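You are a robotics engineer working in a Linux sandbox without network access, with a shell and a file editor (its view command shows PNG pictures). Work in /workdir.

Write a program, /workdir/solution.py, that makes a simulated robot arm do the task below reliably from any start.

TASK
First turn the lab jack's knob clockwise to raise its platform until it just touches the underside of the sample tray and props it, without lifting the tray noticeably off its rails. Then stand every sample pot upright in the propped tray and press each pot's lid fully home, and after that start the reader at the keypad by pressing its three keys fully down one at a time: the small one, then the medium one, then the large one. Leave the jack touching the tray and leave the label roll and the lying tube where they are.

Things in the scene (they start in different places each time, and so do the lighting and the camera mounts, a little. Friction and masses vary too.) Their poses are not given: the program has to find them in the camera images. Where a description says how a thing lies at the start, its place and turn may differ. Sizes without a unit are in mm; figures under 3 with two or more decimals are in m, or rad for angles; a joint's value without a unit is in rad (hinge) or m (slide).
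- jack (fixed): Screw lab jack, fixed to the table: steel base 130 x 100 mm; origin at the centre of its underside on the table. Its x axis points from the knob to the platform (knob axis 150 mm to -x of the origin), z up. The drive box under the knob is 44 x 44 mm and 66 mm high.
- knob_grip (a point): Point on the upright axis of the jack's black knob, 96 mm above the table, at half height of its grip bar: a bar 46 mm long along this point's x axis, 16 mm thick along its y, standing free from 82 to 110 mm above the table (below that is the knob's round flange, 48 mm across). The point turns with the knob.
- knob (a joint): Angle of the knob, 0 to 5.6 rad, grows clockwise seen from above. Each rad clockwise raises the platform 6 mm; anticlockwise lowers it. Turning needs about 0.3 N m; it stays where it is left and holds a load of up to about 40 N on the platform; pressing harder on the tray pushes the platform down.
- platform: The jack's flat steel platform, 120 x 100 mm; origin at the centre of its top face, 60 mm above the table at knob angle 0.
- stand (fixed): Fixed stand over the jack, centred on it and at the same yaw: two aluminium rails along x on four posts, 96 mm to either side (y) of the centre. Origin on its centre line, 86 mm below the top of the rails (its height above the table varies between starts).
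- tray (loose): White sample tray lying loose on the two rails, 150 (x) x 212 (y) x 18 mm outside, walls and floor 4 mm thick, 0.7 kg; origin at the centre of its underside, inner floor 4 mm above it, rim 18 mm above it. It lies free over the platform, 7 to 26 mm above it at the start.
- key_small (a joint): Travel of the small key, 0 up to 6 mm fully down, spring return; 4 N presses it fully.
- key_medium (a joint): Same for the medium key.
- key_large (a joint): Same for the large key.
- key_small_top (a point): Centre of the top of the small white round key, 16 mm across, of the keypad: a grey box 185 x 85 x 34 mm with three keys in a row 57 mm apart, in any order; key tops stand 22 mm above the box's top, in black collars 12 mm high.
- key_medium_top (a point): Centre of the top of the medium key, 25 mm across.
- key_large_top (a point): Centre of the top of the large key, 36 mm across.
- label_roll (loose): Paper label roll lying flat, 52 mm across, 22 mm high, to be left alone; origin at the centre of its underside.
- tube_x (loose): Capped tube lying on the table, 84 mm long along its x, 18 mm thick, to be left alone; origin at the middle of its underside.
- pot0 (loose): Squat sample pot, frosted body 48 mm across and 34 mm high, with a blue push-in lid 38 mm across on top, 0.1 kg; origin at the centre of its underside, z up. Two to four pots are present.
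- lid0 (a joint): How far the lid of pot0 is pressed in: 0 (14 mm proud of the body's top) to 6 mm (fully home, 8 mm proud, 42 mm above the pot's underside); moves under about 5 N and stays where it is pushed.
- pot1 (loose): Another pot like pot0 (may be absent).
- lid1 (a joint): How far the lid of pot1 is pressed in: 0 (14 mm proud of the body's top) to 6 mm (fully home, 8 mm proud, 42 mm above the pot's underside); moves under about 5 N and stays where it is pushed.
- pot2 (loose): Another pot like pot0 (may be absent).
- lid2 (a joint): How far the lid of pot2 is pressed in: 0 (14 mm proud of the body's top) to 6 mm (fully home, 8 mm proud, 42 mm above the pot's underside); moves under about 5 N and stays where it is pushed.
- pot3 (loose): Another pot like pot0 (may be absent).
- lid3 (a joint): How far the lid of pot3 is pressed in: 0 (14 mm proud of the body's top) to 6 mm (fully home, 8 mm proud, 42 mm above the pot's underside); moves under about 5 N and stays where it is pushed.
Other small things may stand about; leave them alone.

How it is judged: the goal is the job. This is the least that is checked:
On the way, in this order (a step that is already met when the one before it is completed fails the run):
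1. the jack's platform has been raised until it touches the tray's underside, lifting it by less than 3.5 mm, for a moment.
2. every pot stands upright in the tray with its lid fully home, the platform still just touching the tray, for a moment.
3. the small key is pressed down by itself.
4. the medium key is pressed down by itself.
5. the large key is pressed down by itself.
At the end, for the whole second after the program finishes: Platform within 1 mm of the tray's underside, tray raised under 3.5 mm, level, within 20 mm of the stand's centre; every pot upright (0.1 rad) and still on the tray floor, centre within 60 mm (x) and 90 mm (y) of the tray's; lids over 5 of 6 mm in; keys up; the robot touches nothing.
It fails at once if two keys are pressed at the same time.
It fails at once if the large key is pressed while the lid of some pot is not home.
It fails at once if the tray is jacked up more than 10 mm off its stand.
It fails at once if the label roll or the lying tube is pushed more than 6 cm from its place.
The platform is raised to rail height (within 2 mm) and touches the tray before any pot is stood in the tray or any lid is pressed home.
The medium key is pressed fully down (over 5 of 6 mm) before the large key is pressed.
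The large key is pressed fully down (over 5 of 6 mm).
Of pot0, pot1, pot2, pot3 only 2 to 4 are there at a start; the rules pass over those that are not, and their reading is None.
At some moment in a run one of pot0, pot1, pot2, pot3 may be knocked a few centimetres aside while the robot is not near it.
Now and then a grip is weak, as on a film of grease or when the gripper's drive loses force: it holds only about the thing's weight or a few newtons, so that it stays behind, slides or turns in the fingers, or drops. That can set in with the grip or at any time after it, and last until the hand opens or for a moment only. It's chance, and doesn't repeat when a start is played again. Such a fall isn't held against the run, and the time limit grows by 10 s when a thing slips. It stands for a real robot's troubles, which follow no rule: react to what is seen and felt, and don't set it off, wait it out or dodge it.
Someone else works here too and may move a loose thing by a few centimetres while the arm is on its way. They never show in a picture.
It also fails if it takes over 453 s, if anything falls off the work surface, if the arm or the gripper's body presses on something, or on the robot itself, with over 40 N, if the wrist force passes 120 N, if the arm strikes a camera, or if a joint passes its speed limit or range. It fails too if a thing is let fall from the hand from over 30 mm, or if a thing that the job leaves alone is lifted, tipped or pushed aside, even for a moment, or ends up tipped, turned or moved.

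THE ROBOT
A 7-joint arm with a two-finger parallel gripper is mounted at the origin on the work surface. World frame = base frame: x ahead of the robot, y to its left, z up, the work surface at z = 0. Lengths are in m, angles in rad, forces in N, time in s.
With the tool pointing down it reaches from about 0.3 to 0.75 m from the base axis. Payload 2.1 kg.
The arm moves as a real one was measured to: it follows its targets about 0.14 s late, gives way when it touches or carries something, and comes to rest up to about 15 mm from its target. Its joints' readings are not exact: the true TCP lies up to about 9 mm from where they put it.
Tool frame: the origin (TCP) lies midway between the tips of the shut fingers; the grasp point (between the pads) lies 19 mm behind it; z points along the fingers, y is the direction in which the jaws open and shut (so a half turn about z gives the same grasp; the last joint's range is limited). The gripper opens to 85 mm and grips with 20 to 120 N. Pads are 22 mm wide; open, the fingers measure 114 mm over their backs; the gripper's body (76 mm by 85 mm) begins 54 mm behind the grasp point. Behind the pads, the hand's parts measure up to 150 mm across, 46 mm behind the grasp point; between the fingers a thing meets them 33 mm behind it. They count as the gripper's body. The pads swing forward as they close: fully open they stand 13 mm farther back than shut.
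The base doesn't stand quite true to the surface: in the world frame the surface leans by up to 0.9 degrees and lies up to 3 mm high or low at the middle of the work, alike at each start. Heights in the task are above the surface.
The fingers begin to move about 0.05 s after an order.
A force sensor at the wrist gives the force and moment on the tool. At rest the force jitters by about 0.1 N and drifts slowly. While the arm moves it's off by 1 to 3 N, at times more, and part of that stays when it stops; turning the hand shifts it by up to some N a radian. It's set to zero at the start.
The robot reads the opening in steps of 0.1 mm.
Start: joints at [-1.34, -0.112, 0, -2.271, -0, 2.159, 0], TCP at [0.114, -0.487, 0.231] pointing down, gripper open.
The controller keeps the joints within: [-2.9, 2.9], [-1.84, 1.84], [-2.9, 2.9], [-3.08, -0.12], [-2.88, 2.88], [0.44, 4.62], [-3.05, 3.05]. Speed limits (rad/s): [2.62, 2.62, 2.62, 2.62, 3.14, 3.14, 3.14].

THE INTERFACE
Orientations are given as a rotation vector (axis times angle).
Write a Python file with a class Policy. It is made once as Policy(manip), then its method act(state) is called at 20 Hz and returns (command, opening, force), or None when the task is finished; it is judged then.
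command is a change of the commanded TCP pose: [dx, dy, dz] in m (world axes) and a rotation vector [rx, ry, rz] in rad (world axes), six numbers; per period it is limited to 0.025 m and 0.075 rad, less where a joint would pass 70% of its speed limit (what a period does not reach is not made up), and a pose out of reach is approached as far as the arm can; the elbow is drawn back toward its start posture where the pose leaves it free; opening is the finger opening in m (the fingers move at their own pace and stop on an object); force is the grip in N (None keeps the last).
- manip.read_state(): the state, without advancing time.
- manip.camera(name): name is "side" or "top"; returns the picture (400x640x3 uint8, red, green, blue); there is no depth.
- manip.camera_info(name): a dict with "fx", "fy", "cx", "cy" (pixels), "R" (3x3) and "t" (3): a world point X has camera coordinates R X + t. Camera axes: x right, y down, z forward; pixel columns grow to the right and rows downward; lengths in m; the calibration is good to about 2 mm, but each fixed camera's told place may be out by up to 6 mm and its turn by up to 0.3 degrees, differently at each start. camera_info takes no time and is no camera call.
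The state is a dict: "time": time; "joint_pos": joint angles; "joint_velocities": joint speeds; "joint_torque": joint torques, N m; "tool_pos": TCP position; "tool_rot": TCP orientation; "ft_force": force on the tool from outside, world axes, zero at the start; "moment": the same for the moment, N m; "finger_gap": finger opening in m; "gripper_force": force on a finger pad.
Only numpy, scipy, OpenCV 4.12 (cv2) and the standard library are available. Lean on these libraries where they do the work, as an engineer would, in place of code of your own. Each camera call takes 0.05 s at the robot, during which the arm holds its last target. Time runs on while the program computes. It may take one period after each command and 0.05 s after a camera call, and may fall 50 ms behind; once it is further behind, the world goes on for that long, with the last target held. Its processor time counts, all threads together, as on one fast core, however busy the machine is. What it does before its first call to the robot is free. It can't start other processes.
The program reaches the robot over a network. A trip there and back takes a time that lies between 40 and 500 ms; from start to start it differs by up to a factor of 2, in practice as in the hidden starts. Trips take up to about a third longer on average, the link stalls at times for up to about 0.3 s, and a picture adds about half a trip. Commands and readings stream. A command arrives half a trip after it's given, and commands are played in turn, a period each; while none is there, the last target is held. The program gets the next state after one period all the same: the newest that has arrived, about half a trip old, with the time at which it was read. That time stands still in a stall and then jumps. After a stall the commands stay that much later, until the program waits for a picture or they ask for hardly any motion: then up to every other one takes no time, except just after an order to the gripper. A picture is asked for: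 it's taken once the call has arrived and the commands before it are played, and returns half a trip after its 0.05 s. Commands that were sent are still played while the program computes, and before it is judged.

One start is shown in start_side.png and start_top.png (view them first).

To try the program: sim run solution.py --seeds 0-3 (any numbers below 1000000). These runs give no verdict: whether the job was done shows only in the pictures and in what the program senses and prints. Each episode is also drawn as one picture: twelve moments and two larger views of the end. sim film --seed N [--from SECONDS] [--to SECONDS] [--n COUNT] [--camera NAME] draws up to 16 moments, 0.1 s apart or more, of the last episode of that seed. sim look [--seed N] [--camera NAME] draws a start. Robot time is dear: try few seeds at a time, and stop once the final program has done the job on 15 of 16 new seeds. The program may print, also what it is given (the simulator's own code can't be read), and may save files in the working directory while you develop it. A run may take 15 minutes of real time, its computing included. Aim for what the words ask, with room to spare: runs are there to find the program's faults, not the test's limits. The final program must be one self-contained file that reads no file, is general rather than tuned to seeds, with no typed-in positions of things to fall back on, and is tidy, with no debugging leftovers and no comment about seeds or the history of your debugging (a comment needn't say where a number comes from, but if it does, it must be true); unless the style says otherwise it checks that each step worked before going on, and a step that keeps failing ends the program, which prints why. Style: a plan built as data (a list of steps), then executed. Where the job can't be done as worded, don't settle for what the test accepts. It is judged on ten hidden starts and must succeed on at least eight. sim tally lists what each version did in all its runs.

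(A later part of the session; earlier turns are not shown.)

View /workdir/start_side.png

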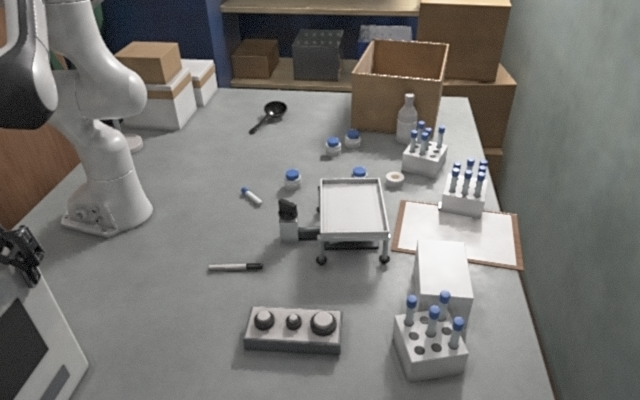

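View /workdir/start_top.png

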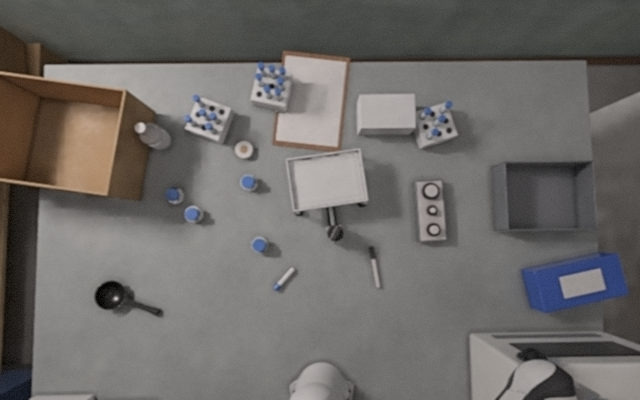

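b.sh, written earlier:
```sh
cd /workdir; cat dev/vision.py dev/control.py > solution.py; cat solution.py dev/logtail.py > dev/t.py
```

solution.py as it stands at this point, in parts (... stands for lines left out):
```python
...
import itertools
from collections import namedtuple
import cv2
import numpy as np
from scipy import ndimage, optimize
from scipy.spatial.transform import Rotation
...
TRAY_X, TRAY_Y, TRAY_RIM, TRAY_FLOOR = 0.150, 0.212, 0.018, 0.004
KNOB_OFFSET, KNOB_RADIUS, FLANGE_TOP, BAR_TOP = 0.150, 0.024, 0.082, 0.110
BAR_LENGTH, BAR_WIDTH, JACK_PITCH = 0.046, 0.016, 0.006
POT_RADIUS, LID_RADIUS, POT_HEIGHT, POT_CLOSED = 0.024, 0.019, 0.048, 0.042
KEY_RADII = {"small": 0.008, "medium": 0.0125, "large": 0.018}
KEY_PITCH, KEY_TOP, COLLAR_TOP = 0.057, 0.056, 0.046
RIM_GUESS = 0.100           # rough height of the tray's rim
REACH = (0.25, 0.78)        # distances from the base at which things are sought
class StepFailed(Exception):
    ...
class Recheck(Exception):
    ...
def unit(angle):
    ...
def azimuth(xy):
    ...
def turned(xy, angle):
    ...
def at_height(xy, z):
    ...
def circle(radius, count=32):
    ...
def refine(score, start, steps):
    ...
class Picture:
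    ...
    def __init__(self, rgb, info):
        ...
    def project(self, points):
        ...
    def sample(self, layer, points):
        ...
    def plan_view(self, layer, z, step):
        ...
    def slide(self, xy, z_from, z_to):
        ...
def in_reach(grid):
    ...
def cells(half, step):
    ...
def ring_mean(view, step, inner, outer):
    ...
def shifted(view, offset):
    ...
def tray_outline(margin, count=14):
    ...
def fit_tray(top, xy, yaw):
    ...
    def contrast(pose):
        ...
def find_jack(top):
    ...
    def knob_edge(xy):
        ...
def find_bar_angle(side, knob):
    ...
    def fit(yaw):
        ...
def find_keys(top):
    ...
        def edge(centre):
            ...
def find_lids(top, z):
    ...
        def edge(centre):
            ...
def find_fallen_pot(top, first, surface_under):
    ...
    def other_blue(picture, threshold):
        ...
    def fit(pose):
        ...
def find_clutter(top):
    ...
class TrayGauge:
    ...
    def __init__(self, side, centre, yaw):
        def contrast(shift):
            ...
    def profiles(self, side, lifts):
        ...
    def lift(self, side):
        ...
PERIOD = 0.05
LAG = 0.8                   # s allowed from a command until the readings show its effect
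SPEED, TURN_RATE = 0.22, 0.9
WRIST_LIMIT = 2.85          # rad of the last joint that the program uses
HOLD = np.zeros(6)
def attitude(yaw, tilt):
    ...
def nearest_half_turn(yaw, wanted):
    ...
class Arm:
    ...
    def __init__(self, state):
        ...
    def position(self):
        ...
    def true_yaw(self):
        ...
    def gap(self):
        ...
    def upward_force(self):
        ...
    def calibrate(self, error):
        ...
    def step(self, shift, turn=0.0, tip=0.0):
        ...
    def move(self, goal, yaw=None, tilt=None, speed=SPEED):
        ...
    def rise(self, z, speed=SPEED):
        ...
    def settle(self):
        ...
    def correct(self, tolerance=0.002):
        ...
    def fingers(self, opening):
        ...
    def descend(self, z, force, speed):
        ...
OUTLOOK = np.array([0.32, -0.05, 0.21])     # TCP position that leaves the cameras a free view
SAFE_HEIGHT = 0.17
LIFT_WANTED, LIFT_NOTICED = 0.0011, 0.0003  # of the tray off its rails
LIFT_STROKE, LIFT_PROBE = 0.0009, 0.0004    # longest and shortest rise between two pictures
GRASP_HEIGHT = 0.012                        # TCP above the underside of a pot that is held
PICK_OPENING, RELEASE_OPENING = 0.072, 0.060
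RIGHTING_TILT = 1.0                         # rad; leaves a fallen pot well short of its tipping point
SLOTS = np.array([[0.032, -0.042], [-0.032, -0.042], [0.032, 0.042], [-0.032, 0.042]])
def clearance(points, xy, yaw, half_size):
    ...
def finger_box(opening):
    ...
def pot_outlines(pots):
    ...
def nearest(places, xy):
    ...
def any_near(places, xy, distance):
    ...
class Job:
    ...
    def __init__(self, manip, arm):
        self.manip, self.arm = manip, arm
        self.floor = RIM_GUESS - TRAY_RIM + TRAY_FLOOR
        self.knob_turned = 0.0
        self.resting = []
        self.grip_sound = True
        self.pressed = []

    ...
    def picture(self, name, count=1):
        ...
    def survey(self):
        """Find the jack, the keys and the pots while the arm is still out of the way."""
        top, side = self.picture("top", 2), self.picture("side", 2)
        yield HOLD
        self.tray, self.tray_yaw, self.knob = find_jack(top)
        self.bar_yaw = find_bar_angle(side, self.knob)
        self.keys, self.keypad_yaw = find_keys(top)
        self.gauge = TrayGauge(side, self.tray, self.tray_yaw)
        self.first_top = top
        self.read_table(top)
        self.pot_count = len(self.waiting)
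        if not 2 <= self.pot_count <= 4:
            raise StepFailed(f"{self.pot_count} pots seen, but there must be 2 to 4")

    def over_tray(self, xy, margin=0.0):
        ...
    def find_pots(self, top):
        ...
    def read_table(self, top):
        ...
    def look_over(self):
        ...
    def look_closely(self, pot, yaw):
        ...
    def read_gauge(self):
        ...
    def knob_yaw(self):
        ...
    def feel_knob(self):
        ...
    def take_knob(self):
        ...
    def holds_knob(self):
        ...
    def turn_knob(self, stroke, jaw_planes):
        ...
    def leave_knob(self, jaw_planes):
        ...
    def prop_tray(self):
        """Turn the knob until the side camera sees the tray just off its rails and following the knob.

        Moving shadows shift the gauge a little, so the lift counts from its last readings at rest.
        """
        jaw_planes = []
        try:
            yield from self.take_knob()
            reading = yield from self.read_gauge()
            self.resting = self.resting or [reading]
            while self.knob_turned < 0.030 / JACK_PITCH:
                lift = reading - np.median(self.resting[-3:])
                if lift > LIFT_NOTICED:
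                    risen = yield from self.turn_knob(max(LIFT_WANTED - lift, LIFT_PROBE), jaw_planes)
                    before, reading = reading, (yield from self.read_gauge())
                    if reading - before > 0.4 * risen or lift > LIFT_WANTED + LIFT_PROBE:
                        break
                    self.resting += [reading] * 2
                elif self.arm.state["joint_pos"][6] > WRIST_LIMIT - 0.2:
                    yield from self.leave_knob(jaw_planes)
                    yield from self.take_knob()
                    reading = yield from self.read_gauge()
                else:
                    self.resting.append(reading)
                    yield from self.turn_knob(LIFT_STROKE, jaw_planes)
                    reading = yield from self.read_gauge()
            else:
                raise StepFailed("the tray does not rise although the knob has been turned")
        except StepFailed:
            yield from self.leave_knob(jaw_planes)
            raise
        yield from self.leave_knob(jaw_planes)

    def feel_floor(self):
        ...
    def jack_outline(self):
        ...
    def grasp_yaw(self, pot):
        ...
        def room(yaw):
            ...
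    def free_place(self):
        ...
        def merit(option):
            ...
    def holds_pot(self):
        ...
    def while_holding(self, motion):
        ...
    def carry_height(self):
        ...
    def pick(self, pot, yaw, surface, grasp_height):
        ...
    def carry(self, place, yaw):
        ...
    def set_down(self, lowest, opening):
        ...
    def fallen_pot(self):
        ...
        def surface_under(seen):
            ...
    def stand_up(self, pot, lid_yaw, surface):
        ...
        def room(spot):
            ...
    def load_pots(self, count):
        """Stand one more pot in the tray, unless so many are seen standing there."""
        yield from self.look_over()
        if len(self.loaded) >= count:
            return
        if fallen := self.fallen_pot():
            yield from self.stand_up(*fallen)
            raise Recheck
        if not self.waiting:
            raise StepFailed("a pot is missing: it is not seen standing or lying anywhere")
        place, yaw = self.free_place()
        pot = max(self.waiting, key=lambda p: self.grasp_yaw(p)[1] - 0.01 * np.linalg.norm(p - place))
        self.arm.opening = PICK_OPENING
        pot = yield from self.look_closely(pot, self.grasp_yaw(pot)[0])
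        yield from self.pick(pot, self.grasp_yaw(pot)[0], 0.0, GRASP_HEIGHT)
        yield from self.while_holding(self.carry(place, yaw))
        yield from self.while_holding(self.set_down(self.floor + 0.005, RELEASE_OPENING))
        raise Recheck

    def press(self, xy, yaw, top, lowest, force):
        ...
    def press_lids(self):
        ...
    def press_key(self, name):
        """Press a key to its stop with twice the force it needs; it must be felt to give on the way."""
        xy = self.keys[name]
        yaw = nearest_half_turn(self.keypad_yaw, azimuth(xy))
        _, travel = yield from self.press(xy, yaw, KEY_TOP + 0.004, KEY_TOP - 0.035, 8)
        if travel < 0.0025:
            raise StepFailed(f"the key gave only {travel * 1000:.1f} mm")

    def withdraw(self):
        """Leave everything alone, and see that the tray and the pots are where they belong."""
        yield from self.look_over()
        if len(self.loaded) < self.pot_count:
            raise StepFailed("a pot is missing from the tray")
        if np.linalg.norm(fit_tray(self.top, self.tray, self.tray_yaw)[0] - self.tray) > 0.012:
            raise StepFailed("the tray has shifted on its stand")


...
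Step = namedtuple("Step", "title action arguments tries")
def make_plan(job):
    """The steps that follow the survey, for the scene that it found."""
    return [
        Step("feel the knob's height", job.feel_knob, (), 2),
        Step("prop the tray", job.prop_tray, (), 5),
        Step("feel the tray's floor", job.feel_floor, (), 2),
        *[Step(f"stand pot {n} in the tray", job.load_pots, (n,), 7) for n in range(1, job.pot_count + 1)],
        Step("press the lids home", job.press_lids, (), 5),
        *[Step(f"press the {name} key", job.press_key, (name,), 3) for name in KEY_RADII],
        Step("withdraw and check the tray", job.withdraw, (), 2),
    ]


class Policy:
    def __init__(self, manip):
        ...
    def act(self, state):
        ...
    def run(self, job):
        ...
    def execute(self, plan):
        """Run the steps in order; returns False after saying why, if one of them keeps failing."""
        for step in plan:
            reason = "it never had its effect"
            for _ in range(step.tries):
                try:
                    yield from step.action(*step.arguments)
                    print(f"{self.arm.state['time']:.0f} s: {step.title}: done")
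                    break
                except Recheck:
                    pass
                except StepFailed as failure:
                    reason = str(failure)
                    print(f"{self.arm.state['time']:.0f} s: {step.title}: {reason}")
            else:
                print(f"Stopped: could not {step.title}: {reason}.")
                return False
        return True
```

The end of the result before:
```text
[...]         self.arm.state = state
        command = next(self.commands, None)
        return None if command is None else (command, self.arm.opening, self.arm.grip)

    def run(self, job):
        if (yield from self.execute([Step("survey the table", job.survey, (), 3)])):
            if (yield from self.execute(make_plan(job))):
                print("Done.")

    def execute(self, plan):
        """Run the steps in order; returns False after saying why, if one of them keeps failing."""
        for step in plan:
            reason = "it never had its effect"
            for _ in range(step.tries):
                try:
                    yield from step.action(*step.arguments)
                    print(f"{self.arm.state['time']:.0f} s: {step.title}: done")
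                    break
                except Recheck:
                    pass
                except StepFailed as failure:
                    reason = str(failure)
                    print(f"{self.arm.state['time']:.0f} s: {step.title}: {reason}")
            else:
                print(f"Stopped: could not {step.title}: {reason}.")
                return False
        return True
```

```bash
cd /workdir; python3 - <<'E'
s=open('/workdir/dev/control.py').read()
a='''unless so many are seen standing there."""
'''
assert a in s
s=s.replace(a,a+'''        if self.holds_pot():
            raise StepFailed("a pot that could not be set down is still in the hand")
''')
s=s.replace("        self.resting = []\n","        self.resting = []       # gauge readings with the tray on its rails\n").replace("        self.pressed = []\n","        self.pressed = []       # where lids have been pressed home\n",1)
open('/workdir/dev/control.py','w').write(s)
E
sh dev/b.sh; cat > dev/inject.py <<'E'

_lc=Job.look_closely
def lc(self,pot,yaw):
    p=yield from _lc(self,pot,yaw)
    self.n=getattr(self,'n',0)+1
    d={1:(0,.022),2:(.016,0),3:(.028,.005),4:(.015,.015)}.get(self.n)
    print('true',p.round(3),d)
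    if d:
        self.waiting=[w for w in self.waiting if w is not p]; self.grasp_yaw=lambda q:(yaw,.02); p=p+turned(d,yaw)
    return p
Job.look_closely=lc
def make_plan(job):
    job.arm.calibrate(np.array([5.6,-9.1,2.4])/1000); job.floor=.080
    return [Step(f"stand pot {n} in the tray", job.load_pots, (n,), 7) for n in range(1, job.pot_count + 1)]
E
cat solution.py dev/inject.py dev/logtail.py > dev/i.py; sim run dev/i.py --seeds 103
```

```text
seed 103: ran (125.75 s, 2.65 s of it while the program computed)
  peaks (forces smoothed over 0.04 s; joint_speed as a share of its limit): {'wrist_N': 6.08, 'joint_speed': 0.42}; upsets: ['pot0 was moved 18 mm at 8.1 s', 'pot1 knocked at 25.0 s']
  printed:
    /workdir/data/run_28785.pkl
    2 s: survey the table: done
    true [0.509 0.211] (0, 0.022)
    17 s: stand pot 1 in the tray: the fingers met something on their way down
    true [0.509 0.211] (0.016, 0)
    34 s: stand pot 1 in the tray: poor grip (42 mm, 36 N)
    true [0.508 0.206] (0.028, 0.005)
    51 s: stand pot 1 in the tray: poor grip (35 mm, 32 N)
    true [0.508 0.207] (0.015, 0.015)
    68 s: stand pot 1 in the tray: poor grip (44 mm, 39 N)
    true [0.507 0.216] None
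    96 s: stand pot 1 in the tray: done
    true [0.591 0.335] None
    124 s: stand pot 2 in the tray: done
    Done.
    offset [ 5.6 -9.1  2.4] floor 0.08 turned 0.0 loaded [[-28.0, -43.0], [32.0, -42.0]]
seed 103 drawn, picture: /workdir/pics/film_107_103.png
1 run
```

```bash
cd /workdir; python3 - <<'E'
def rep(s,a,b):
    assert a in s,a
    return s.replace(a,b)
s=open('/workdir/dev/control.py').read()
s=rep(s,'''                    yield from step.action(*step.arguments)
                    print(f"{self.arm.state['time']:.0f} s: {step.title}: done")
''','''                    outcome = yield from step.action(*step.arguments)
                    print(f"{self.arm.state['time']:.0f} s: {step.title}: {outcome or 'done'}")
''')
s=rep(s,'''            raise
        yield from self.leave_knob(jaw_planes)
''','''            raise
        yield from self.leave_knob(jaw_planes)
        return f"{(lift + reading - before) * 1000:.1f} mm off its rails"
''')
s=rep(s,'''but there must be 2 to 4")
''','''but there must be 2 to 4")
        return f"{self.pot_count} pots"
''')
s=rep(s,'''gave only {travel * 1000:.1f} mm")
''','''gave only {travel * 1000:.1f} mm")
        return f"felt to give {travel * 1000:.1f} mm before its stop"
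''')
s=rep(s,'''        if np.linalg.norm(fit_tray(self.top, self.tray, self.tray_yaw)[0] - self.tray) > 0.012:
            raise StepFailed("the tray has shifted on its stand")
''','''        shift = np.linalg.norm(fit_tray(self.top, self.tray, self.tray_yaw)[0] - self.tray)
        if shift > 0.012:
            raise StepFailed("the tray has shifted on its stand")
        return f"{len(self.loaded)} pots in the tray, which has shifted {shift * 1000:.1f} mm"
''')
open('/workdir/dev/control.py','w').write(s)
E
sh dev/b.sh; md5sum solution.py; sim run solution.py --seeds 1000-1003 | tee v1.txt | grep -v ': done'; sim run solution.py --seeds 1004-1007 | tee v2.txt | grep -v ': done'
```

```text
b7ad2f9e8c01b7ad8f49c715419fec93  solution.py
seed 1000: ran (241.97 s, 2.97 s of it while the program computed)
  peaks (forces smoothed over 0.04 s; joint_speed as a share of its limit): {'wrist_N': 12.01, 'joint_speed': 0.42}; upsets: ['pot0 was moved 30 mm at 6.3 s', 'pot0 knocked at 79.7 s']
  printed:
    2 s: survey the table: 4 pots
    49 s: prop the tray: 1.0 mm off its rails
    219 s: press the small key: felt to give 5.7 mm before its stop
    228 s: press the medium key: felt to give 5.5 mm before its stop
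    236 s: press the large key: felt to give 4.9 mm before its stop
    240 s: withdraw and check the tray: 4 pots in the tray, which has shifted 2.6 mm
    Done.
seed 1001: ran (242.72 s, 2.39 s of it while the program computed)
  peaks (forces smoothed over 0.04 s; joint_speed as a share of its limit): {'wrist_N': 13.32, 'joint_speed': 0.43}; upsets: ['pot1 knocked at 61.7 s', 'pot0 was moved 31 mm at 86.6 s']
  printed:
    2 s: survey the table: 3 pots
    76 s: prop the tray: 1.2 mm off its rails
    220 s: press the small key: felt to give 4.9 mm before its stop
    228 s: press the medium key: felt to give 6.0 mm before its stop
    237 s: press the large key: felt to give 5.5 mm before its stop
    241 s: withdraw and check the tray: 3 pots in the tray, which has shifted 2.9 mm
    Done.
seed 1002: ran (221.02 s, 2.41 s of it while the program computed)
  peaks (forces smoothed over 0.04 s; joint_speed as a share of its limit): {'wrist_N': 13.11, 'joint_speed': 0.42}; upsets: ['pot0 knocked at 53.4 s']
  printed:
    2 s: survey the table: 3 pots
    50 s: prop the tray: 1.1 mm off its rails
    197 s: press the small key: felt to give 5.7 mm before its stop
    205 s: press the medium key: felt to give 4.9 mm before its stop
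    215 s: press the large key: felt to give 5.6 mm before its stop
    219 s: withdraw and check the tray: 3 pots in the tray, which has shifted 2.8 mm
    Done.
seed 1003: ran (178.29 s, 1.99 s of it while the program computed)
  peaks (forces smoothed over 0.04 s; joint_speed as a share of its limit): {'wrist_N': 13.28, 'joint_speed': 0.43}; upsets: ['pot0 knocked at 11.2 s', 'pot0 was moved 34 mm at 64.6 s']
  printed:
    2 s: survey the table: 2 pots
    53 s: prop the tray: 1.6 mm off its rails
    153 s: press the small key: felt to give 5.4 mm before its stop
    163 s: press the medium key: felt to give 5.8 mm before its stop
    172 s: press the large key: felt to give 5.5 mm before its stop
    177 s: withdraw and check the tray: 2 pots in the tray, which has shifted 2.0 mm
    Done.
seed 1000 drawn, picture: /workdir/pics/film_111_1000.png
seed 1001 drawn, picture: /workdir/pics/film_111_1001.png
seed 1002 drawn, picture: /workdir/pics/film_111_1002.png
seed 1003 drawn, picture: /workdir/pics/film_111_1003.png
4 run
seed 1004: ran (179.97 s, 2.02 s of it while the program computed)
  peaks (forces smoothed over 0.04 s; joint_speed as a share of its limit): {'wrist_N': 15.2, 'joint_speed': 0.42}; upsets: ['pot3 knocked at 10.4 s', 'pot0 was moved 32 mm at 66.1 s']
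  printed:
    2 s: survey the table: 2 pots
    52 s: prop the tray: 1.1 mm off its rails
    156 s: press the small key: felt to give 5.8 mm before its stop
    165 s: press the medium key: felt to give 5.7 mm before its stop
    175 s: press the large key: felt to give 5.7 mm before its stop
    178 s: withdraw and check the tray: 2 pots in the tray, which has shifted 2.1 mm
    Done.
seed 1005: ran (206.54 s, 2.43 s of it while the program computed)
  peaks (forces smoothed over 0.04 s; joint_speed as a share of its limit): {'wrist_N': 12.92, 'joint_speed': 0.43}
  printed:
    2 s: survey the table: 3 pots
    44 s: prop the tray: 1.4 mm off its rails
    182 s: press the small key: felt to give 5.3 mm before its stop
    192 s: press the medium key: felt to give 5.4 mm before its stop
    201 s: press the large key: felt to give 5.7 mm before its stop
    205 s: withdraw and check the tray: 3 pots in the tray, which has shifted 0.6 mm
    Done.
seed 1006: ran (255.77 s, 2.77 s of it while the program computed)
  peaks (forces smoothed over 0.04 s; joint_speed as a share of its limit): {'wrist_N': 12.76, 'joint_speed': 0.43}; upsets: ['pot1 knocked at 36.6 s', 'pot0 was moved 27 mm at 79.2 s']
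  printed:
    2 s: survey the table: 3 pots
    68 s: prop the tray: 1.3 mm off its rails
    103 s: stand pot 1 in the tray: poor grip (47 mm, 9 N)
    233 s: press the small key: felt to give 5.2 mm before its stop
    241 s: press the medium key: felt to give 5.8 mm before its stop
    250 s: press the large key: felt to give 5.3 mm before its stop
    254 s: withdraw and check the tray: 3 pots in the tray, which has shifted 2.1 mm
    Done.
seed 1007: ran (175.37 s, 2.02 s of it while the program computed)
  peaks (forces smoothed over 0.04 s; joint_speed as a share of its limit): {'wrist_N': 13.03, 'joint_speed': 0.42}; upsets: ['pot1 knocked at 25.8 s', 'pot1 was moved 19 mm at 63.4 s']
  printed:
    2 s: survey the table: 2 pots
    52 s: prop the tray: 1.4 mm off its rails
    151 s: press the small key: felt to give 5.8 mm before its stop
    161 s: press the medium key: felt to give 5.7 mm before its stop
    170 s: press the large key: felt to give 5.5 mm before its stop
    174 s: withdraw and check the tray: 2 pots in the tray, which has shifted 2.2 mm
    Done.
seed 1004 drawn, picture: /workdir/pics/film_115_1004.png
seed 1005 drawn, picture: /workdir/pics/film_115_1005.png
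seed 1006 drawn, picture: /workdir/pics/film_115_1006.png
seed 1007 drawn, picture: /workdir/pics/film_115_1007.png
4 run
```

```bash
cd /workdir; sim run solution.py --seeds 1008-1011 | tee v3.txt | grep -v ': done'; sim run solution.py --seeds 1012-1015 | tee v4.txt | grep -v ': done'; sim tally | tail -8
python3 - <<'E'
import cv2,glob,numpy as np
ims=[]
for s in range(1000,1016):
    im=cv2.imread(glob.glob(f'/workdir/pics/film_*_{s}.png')[0]); H=im.shape[0]
    first=cv2.resize(im[0:225,0:300],(600,450))[130:380,170:500]; last=im[675:,600:][130:380,170:500]
    ims.append(cv2.putText(np.hstack([first,last]),str(s),(5,20),0,.7,(0,255,255)))
ims+= [ims[0]*0]*2
cv2.imwrite('/workdir/pics/b.png',np.vstack([np.hstack(ims[i:i+3]) for i in range(0,18,3)]))
E
```

View /workdir/pics/b.png

```text
seed 1008: ran (217.48 s, 2.54 s of it while the program computed)
  peaks (forces smoothed over 0.04 s; joint_speed as a share of its limit): {'wrist_N': 13.71, 'joint_speed': 0.42}; upsets: ['pot1 knocked at 19.4 s', 'pot0 was moved 19 mm at 69.7 s']
  printed:
    2 s: survey the table: 3 pots
    54 s: prop the tray: 1.1 mm off its rails
    192 s: press the small key: felt to give 5.6 mm before its stop
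    201 s: press the medium key: felt to give 5.8 mm before its stop
    212 s: press the large key: felt to give 5.2 mm before its stop
    216 s: withdraw and check the tray: 3 pots in the tray, which has shifted 0.7 mm
    Done.
seed 1009: ran (173.91 s, 1.92 s of it while the program computed)
  peaks (forces smoothed over 0.04 s; joint_speed as a share of its limit): {'wrist_N': 13.31, 'joint_speed': 0.43}; upsets: ['pot1 knocked at 8.0 s', 'pot1 was moved 32 mm at 17.0 s']
  printed:
    2 s: survey the table: 2 pots
    55 s: prop the tray: 1.2 mm off its rails
    152 s: press the small key: felt to give 5.6 mm before its stop
    160 s: press the medium key: felt to give 5.8 mm before its stop
    168 s: press the large key: felt to give 5.7 mm before its stop
    172 s: withdraw and check the tray: 2 pots in the tray, which has shifted 0.4 mm
    Done.
seed 1010: ran (225.54 s, 2.2 s of it while the program computed)
  peaks (forces smoothed over 0.04 s; joint_speed as a share of its limit): {'wrist_N': 13.57, 'joint_speed': 0.42}; upsets: ['pot3 knocked at 34.7 s']
  printed:
    2 s: survey the table: 3 pots
    68 s: prop the tray: 0.8 mm off its rails
    201 s: press the small key: felt to give 5.6 mm before its stop
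    211 s: press the medium key: felt to give 5.2 mm before its stop
    220 s: press the large key: felt to give 5.0 mm before its stop
    224 s: withdraw and check the tray: 3 pots in the tray, which has shifted 0.2 mm
    Done.
seed 1011: ran (208.37 s, 1.9 s of it while the program computed)
  peaks (forces smoothed over 0.04 s; joint_speed as a share of its limit): {'wrist_N': 12.65, 'joint_speed': 0.42}; upsets: ['pot1 was moved 32 mm at 7.3 s', 'pot1 knocked at 9.4 s']
  printed:
    2 s: survey the table: 3 pots
    53 s: prop the tray: 1.0 mm off its rails
    186 s: press the small key: felt to give 5.9 mm before its stop
    194 s: press the medium key: felt to give 5.6 mm before its stop
    203 s: press the large key: felt to give 7.4 mm before its stop
    207 s: withdraw and check the tray: 3 pots in the tray, which has shifted 1.7 mm
    Done.
seed 1008 drawn, picture: /workdir/pics/film_119_1008.png
seed 1009 drawn, picture: /workdir/pics/film_119_1009.png
seed 1010 drawn, picture: /workdir/pics/film_119_1010.png
seed 1011 drawn, picture: /workdir/pics/film_119_1011.png
4 run
seed 1012: ran (225.6 s, 2.33 s of it while the program computed)
  peaks (forces smoothed over 0.04 s; joint_speed as a share of its limit): {'wrist_N': 12.69, 'joint_speed': 0.43}; upsets: ['pot1 knocked at 26.1 s']
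  printed:
    2 s: survey the table: 3 pots
    71 s: prop the tray: 1.7 mm off its rails
    205 s: press the small key: felt to give 5.7 mm before its stop
    213 s: press the medium key: felt to give 5.8 mm before its stop
    220 s: press the large key: felt to give 5.7 mm before its stop
    224 s: withdraw and check the tray: 3 pots in the tray, which has shifted 2.2 mm
    Done.
seed 1013: ran (192.37 s, 2.44 s of it while the program computed)
  peaks (forces smoothed over 0.04 s; joint_speed as a share of its limit): {'wrist_N': 14.54, 'joint_speed': 0.44}; upsets: ['pot2 knocked at 37.2 s', 'pot2 was moved 30 mm at 61.4 s']
  printed:
    2 s: survey the table: 2 pots
    50 s: prop the tray: 1.1 mm off its rails
    104 s: stand pot 2 in the tray: poor grip (47 mm, 3 N)
    169 s: press the small key: felt to give 5.9 mm before its stop
    177 s: press the medium key: felt to give 5.4 mm before its stop
    186 s: press the large key: felt to give 6.0 mm before its stop
    191 s: withdraw and check the tray: 2 pots in the tray, which has shifted 0.2 mm
    Done.
seed 1014: ran (194.82 s, 2.11 s of it while the program computed)
  peaks (forces smoothed over 0.04 s; joint_speed as a share of its limit): {'wrist_N': 13.85, 'joint_speed': 0.43}; upsets: ['pot2 knocked at 47.5 s']
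  printed:
    2 s: survey the table: 2 pots
    76 s: prop the tray: 1.5 mm off its rails
    173 s: press the small key: felt to give 5.2 mm before its stop
    182 s: press the medium key: felt to give 5.6 mm before its stop
    189 s: press the large key: felt to give 7.0 mm before its stop
    193 s: withdraw and check the tray: 2 pots in the tray, which has shifted 1.7 mm
    Done.
seed 1015: ran (182.46 s, 1.79 s of it while the program computed)
  peaks (forces smoothed over 0.04 s; joint_speed as a share of its limit): {'wrist_N': 13.98, 'joint_speed': 0.42}; upsets: ['pot3 knocked at 46.2 s', 'pot0 was moved 29 mm at 60.4 s']
  printed:
    2 s: survey the table: 2 pots
    47 s: prop the tray: 1.5 mm off its rails
    95 s: stand pot 2 in the tray: poor grip (47 mm, 4 N)
    160 s: press the small key: felt to give 5.8 mm before its stop
    169 s: press the medium key: felt to give 5.5 mm before its stop
    177 s: press the large key: felt to give 5.7 mm before its stop
    181 s: withdraw and check the tray: 2 pots in the tray, which has shifted 0.1 mm
    Done.
seed 1012 drawn, picture: /workdir/pics/film_123_1012.png
seed 1013 drawn, picture: /workdir/pics/film_123_1013.png
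seed 1014 drawn, picture: /workdir/pics/film_123_1014.png
seed 1015 drawn, picture: /workdir/pics/film_123_1015.png
4 run
version 6, dev/t.py: 4 runs, on seeds 12-15; peak wrist force 15 N, highest fall 0 mm, largest shift of a thing to be left alone 0 mm
version 7, dev/t.py: 4 runs, on seeds 14,16,19,21; peak wrist force 14 N, highest fall 0 mm, largest shift of a thing to be left alone 0 mm
version 8, dev/t.py: 4 runs, on seeds 100-103; peak wrist force 17 N, highest fall 0 mm, largest shift of a thing to be left alone 0 mm
version 9, dev/i.py: 1 runs, on seeds 100; peak wrist force 6 N, highest fall 118 mm, largest shift of a thing to be left alone 3 mm
version 10, dev/i.py: 2 runs, on seeds 102-103; peak wrist force 17 N, highest fall 127 mm, largest shift of a thing to be left alone 0 mm
version 11, dev/grab.py: 60 runs, on seeds 200-259; peak wrist force 0 N, highest fall 0 mm, largest shift of a thing to be left alone 0 mm
version 12, dev/i.py: 1 runs, on seeds 103; peak wrist force 6 N, highest fall 0 mm, largest shift of a thing to be left alone 0 mm
version 13, solution.py as it stands: 16 runs, on seeds 1000-1015; peak wrist force 15 N, highest fall 0 mm, largest shift of a thing to be left alone 0 mm
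```

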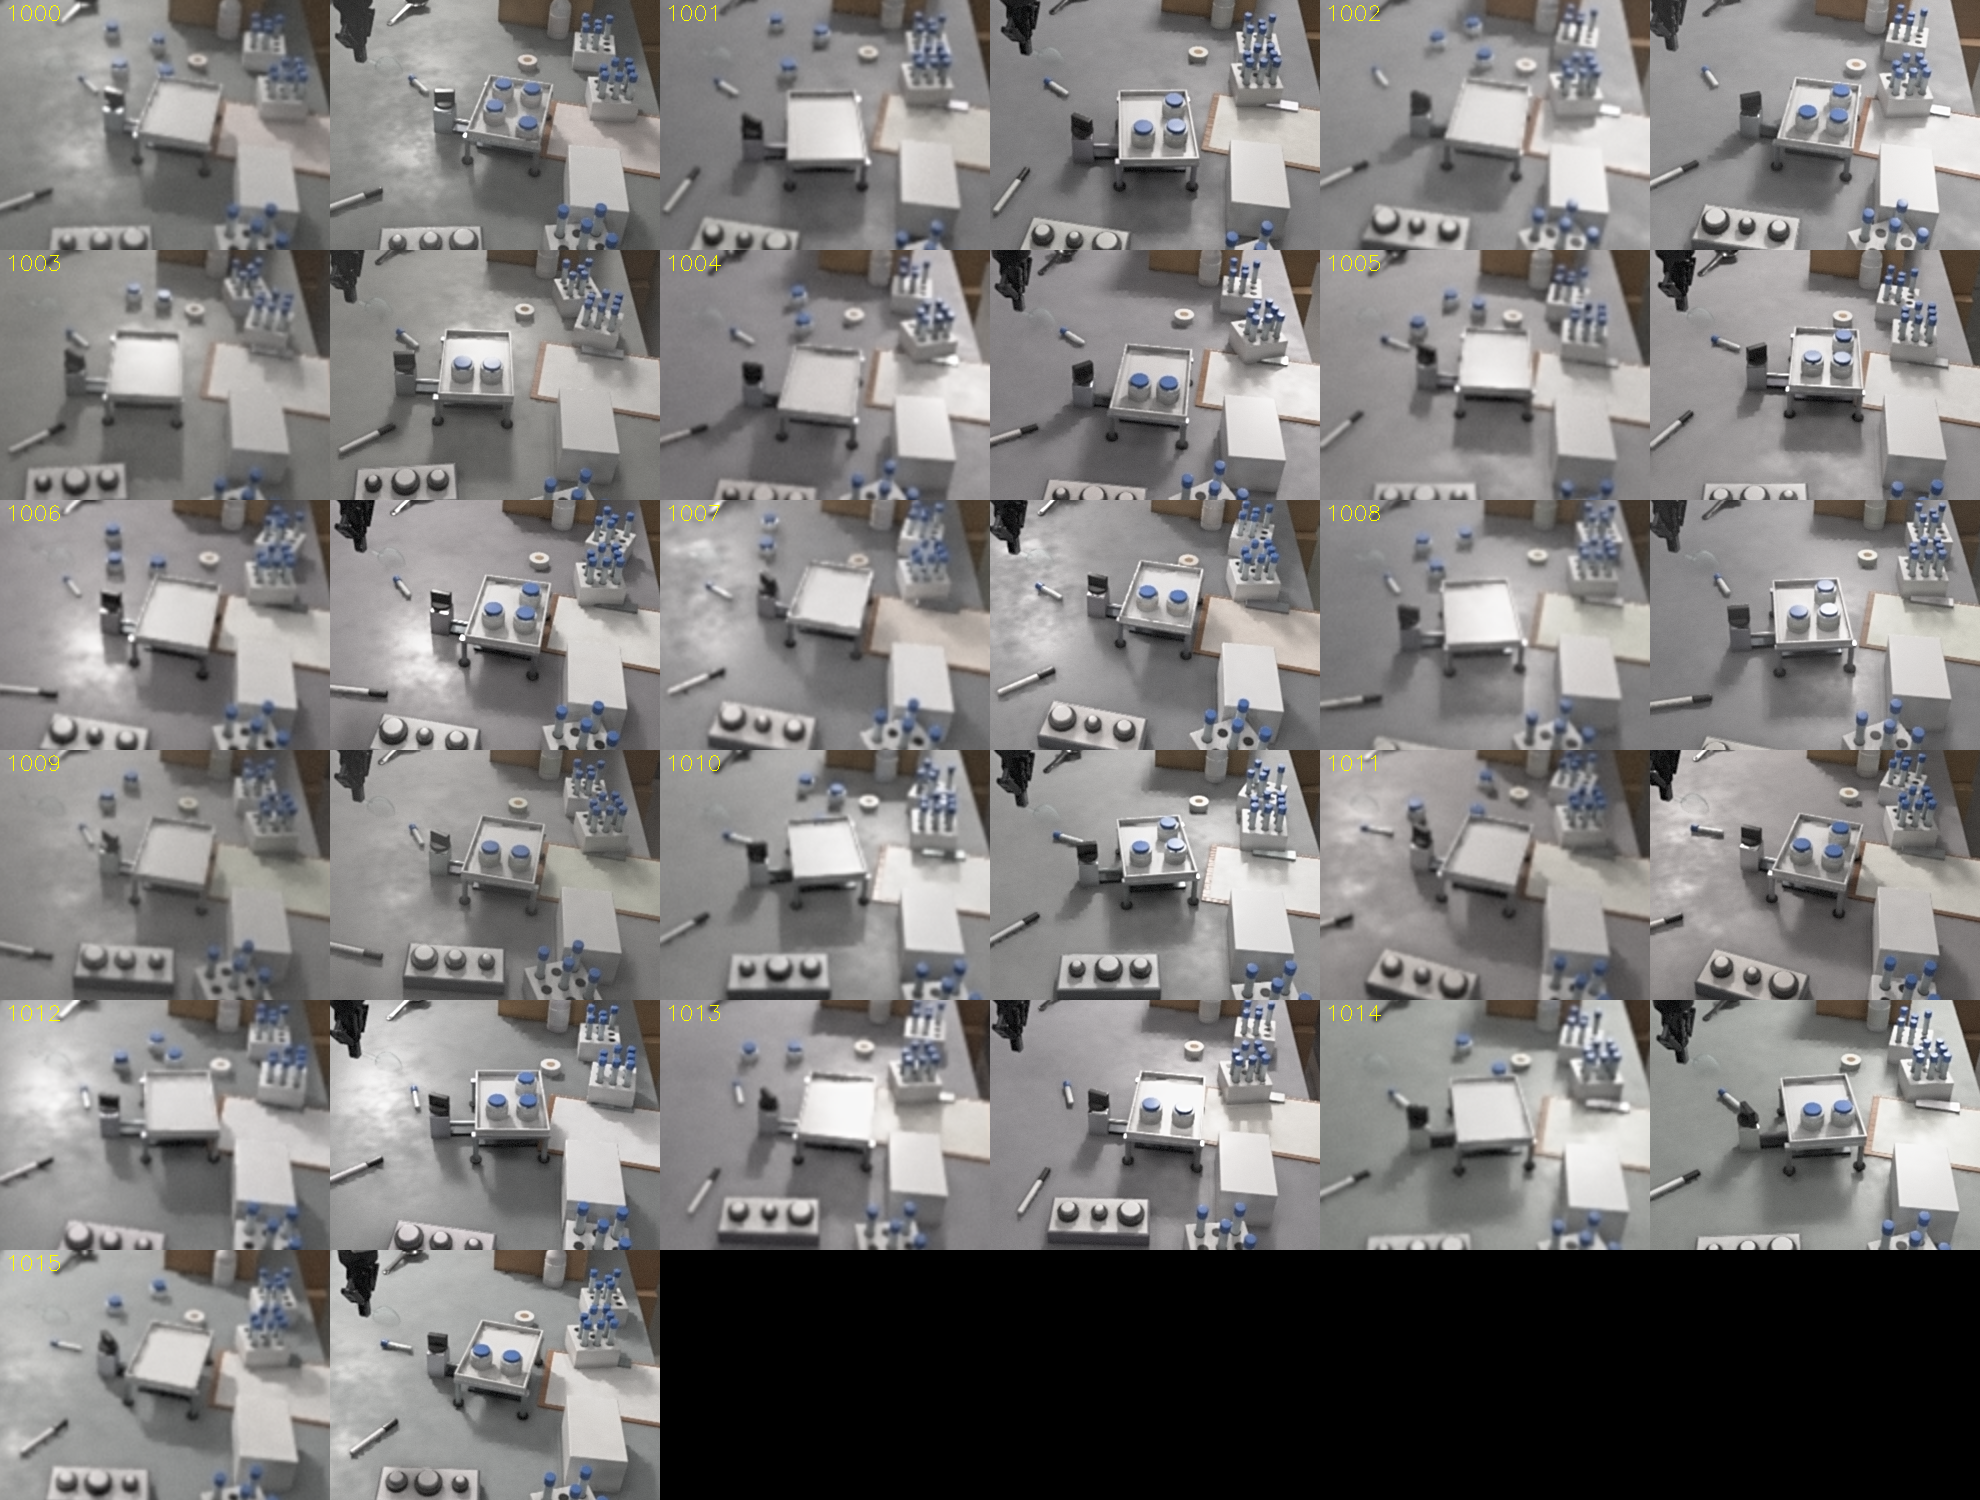

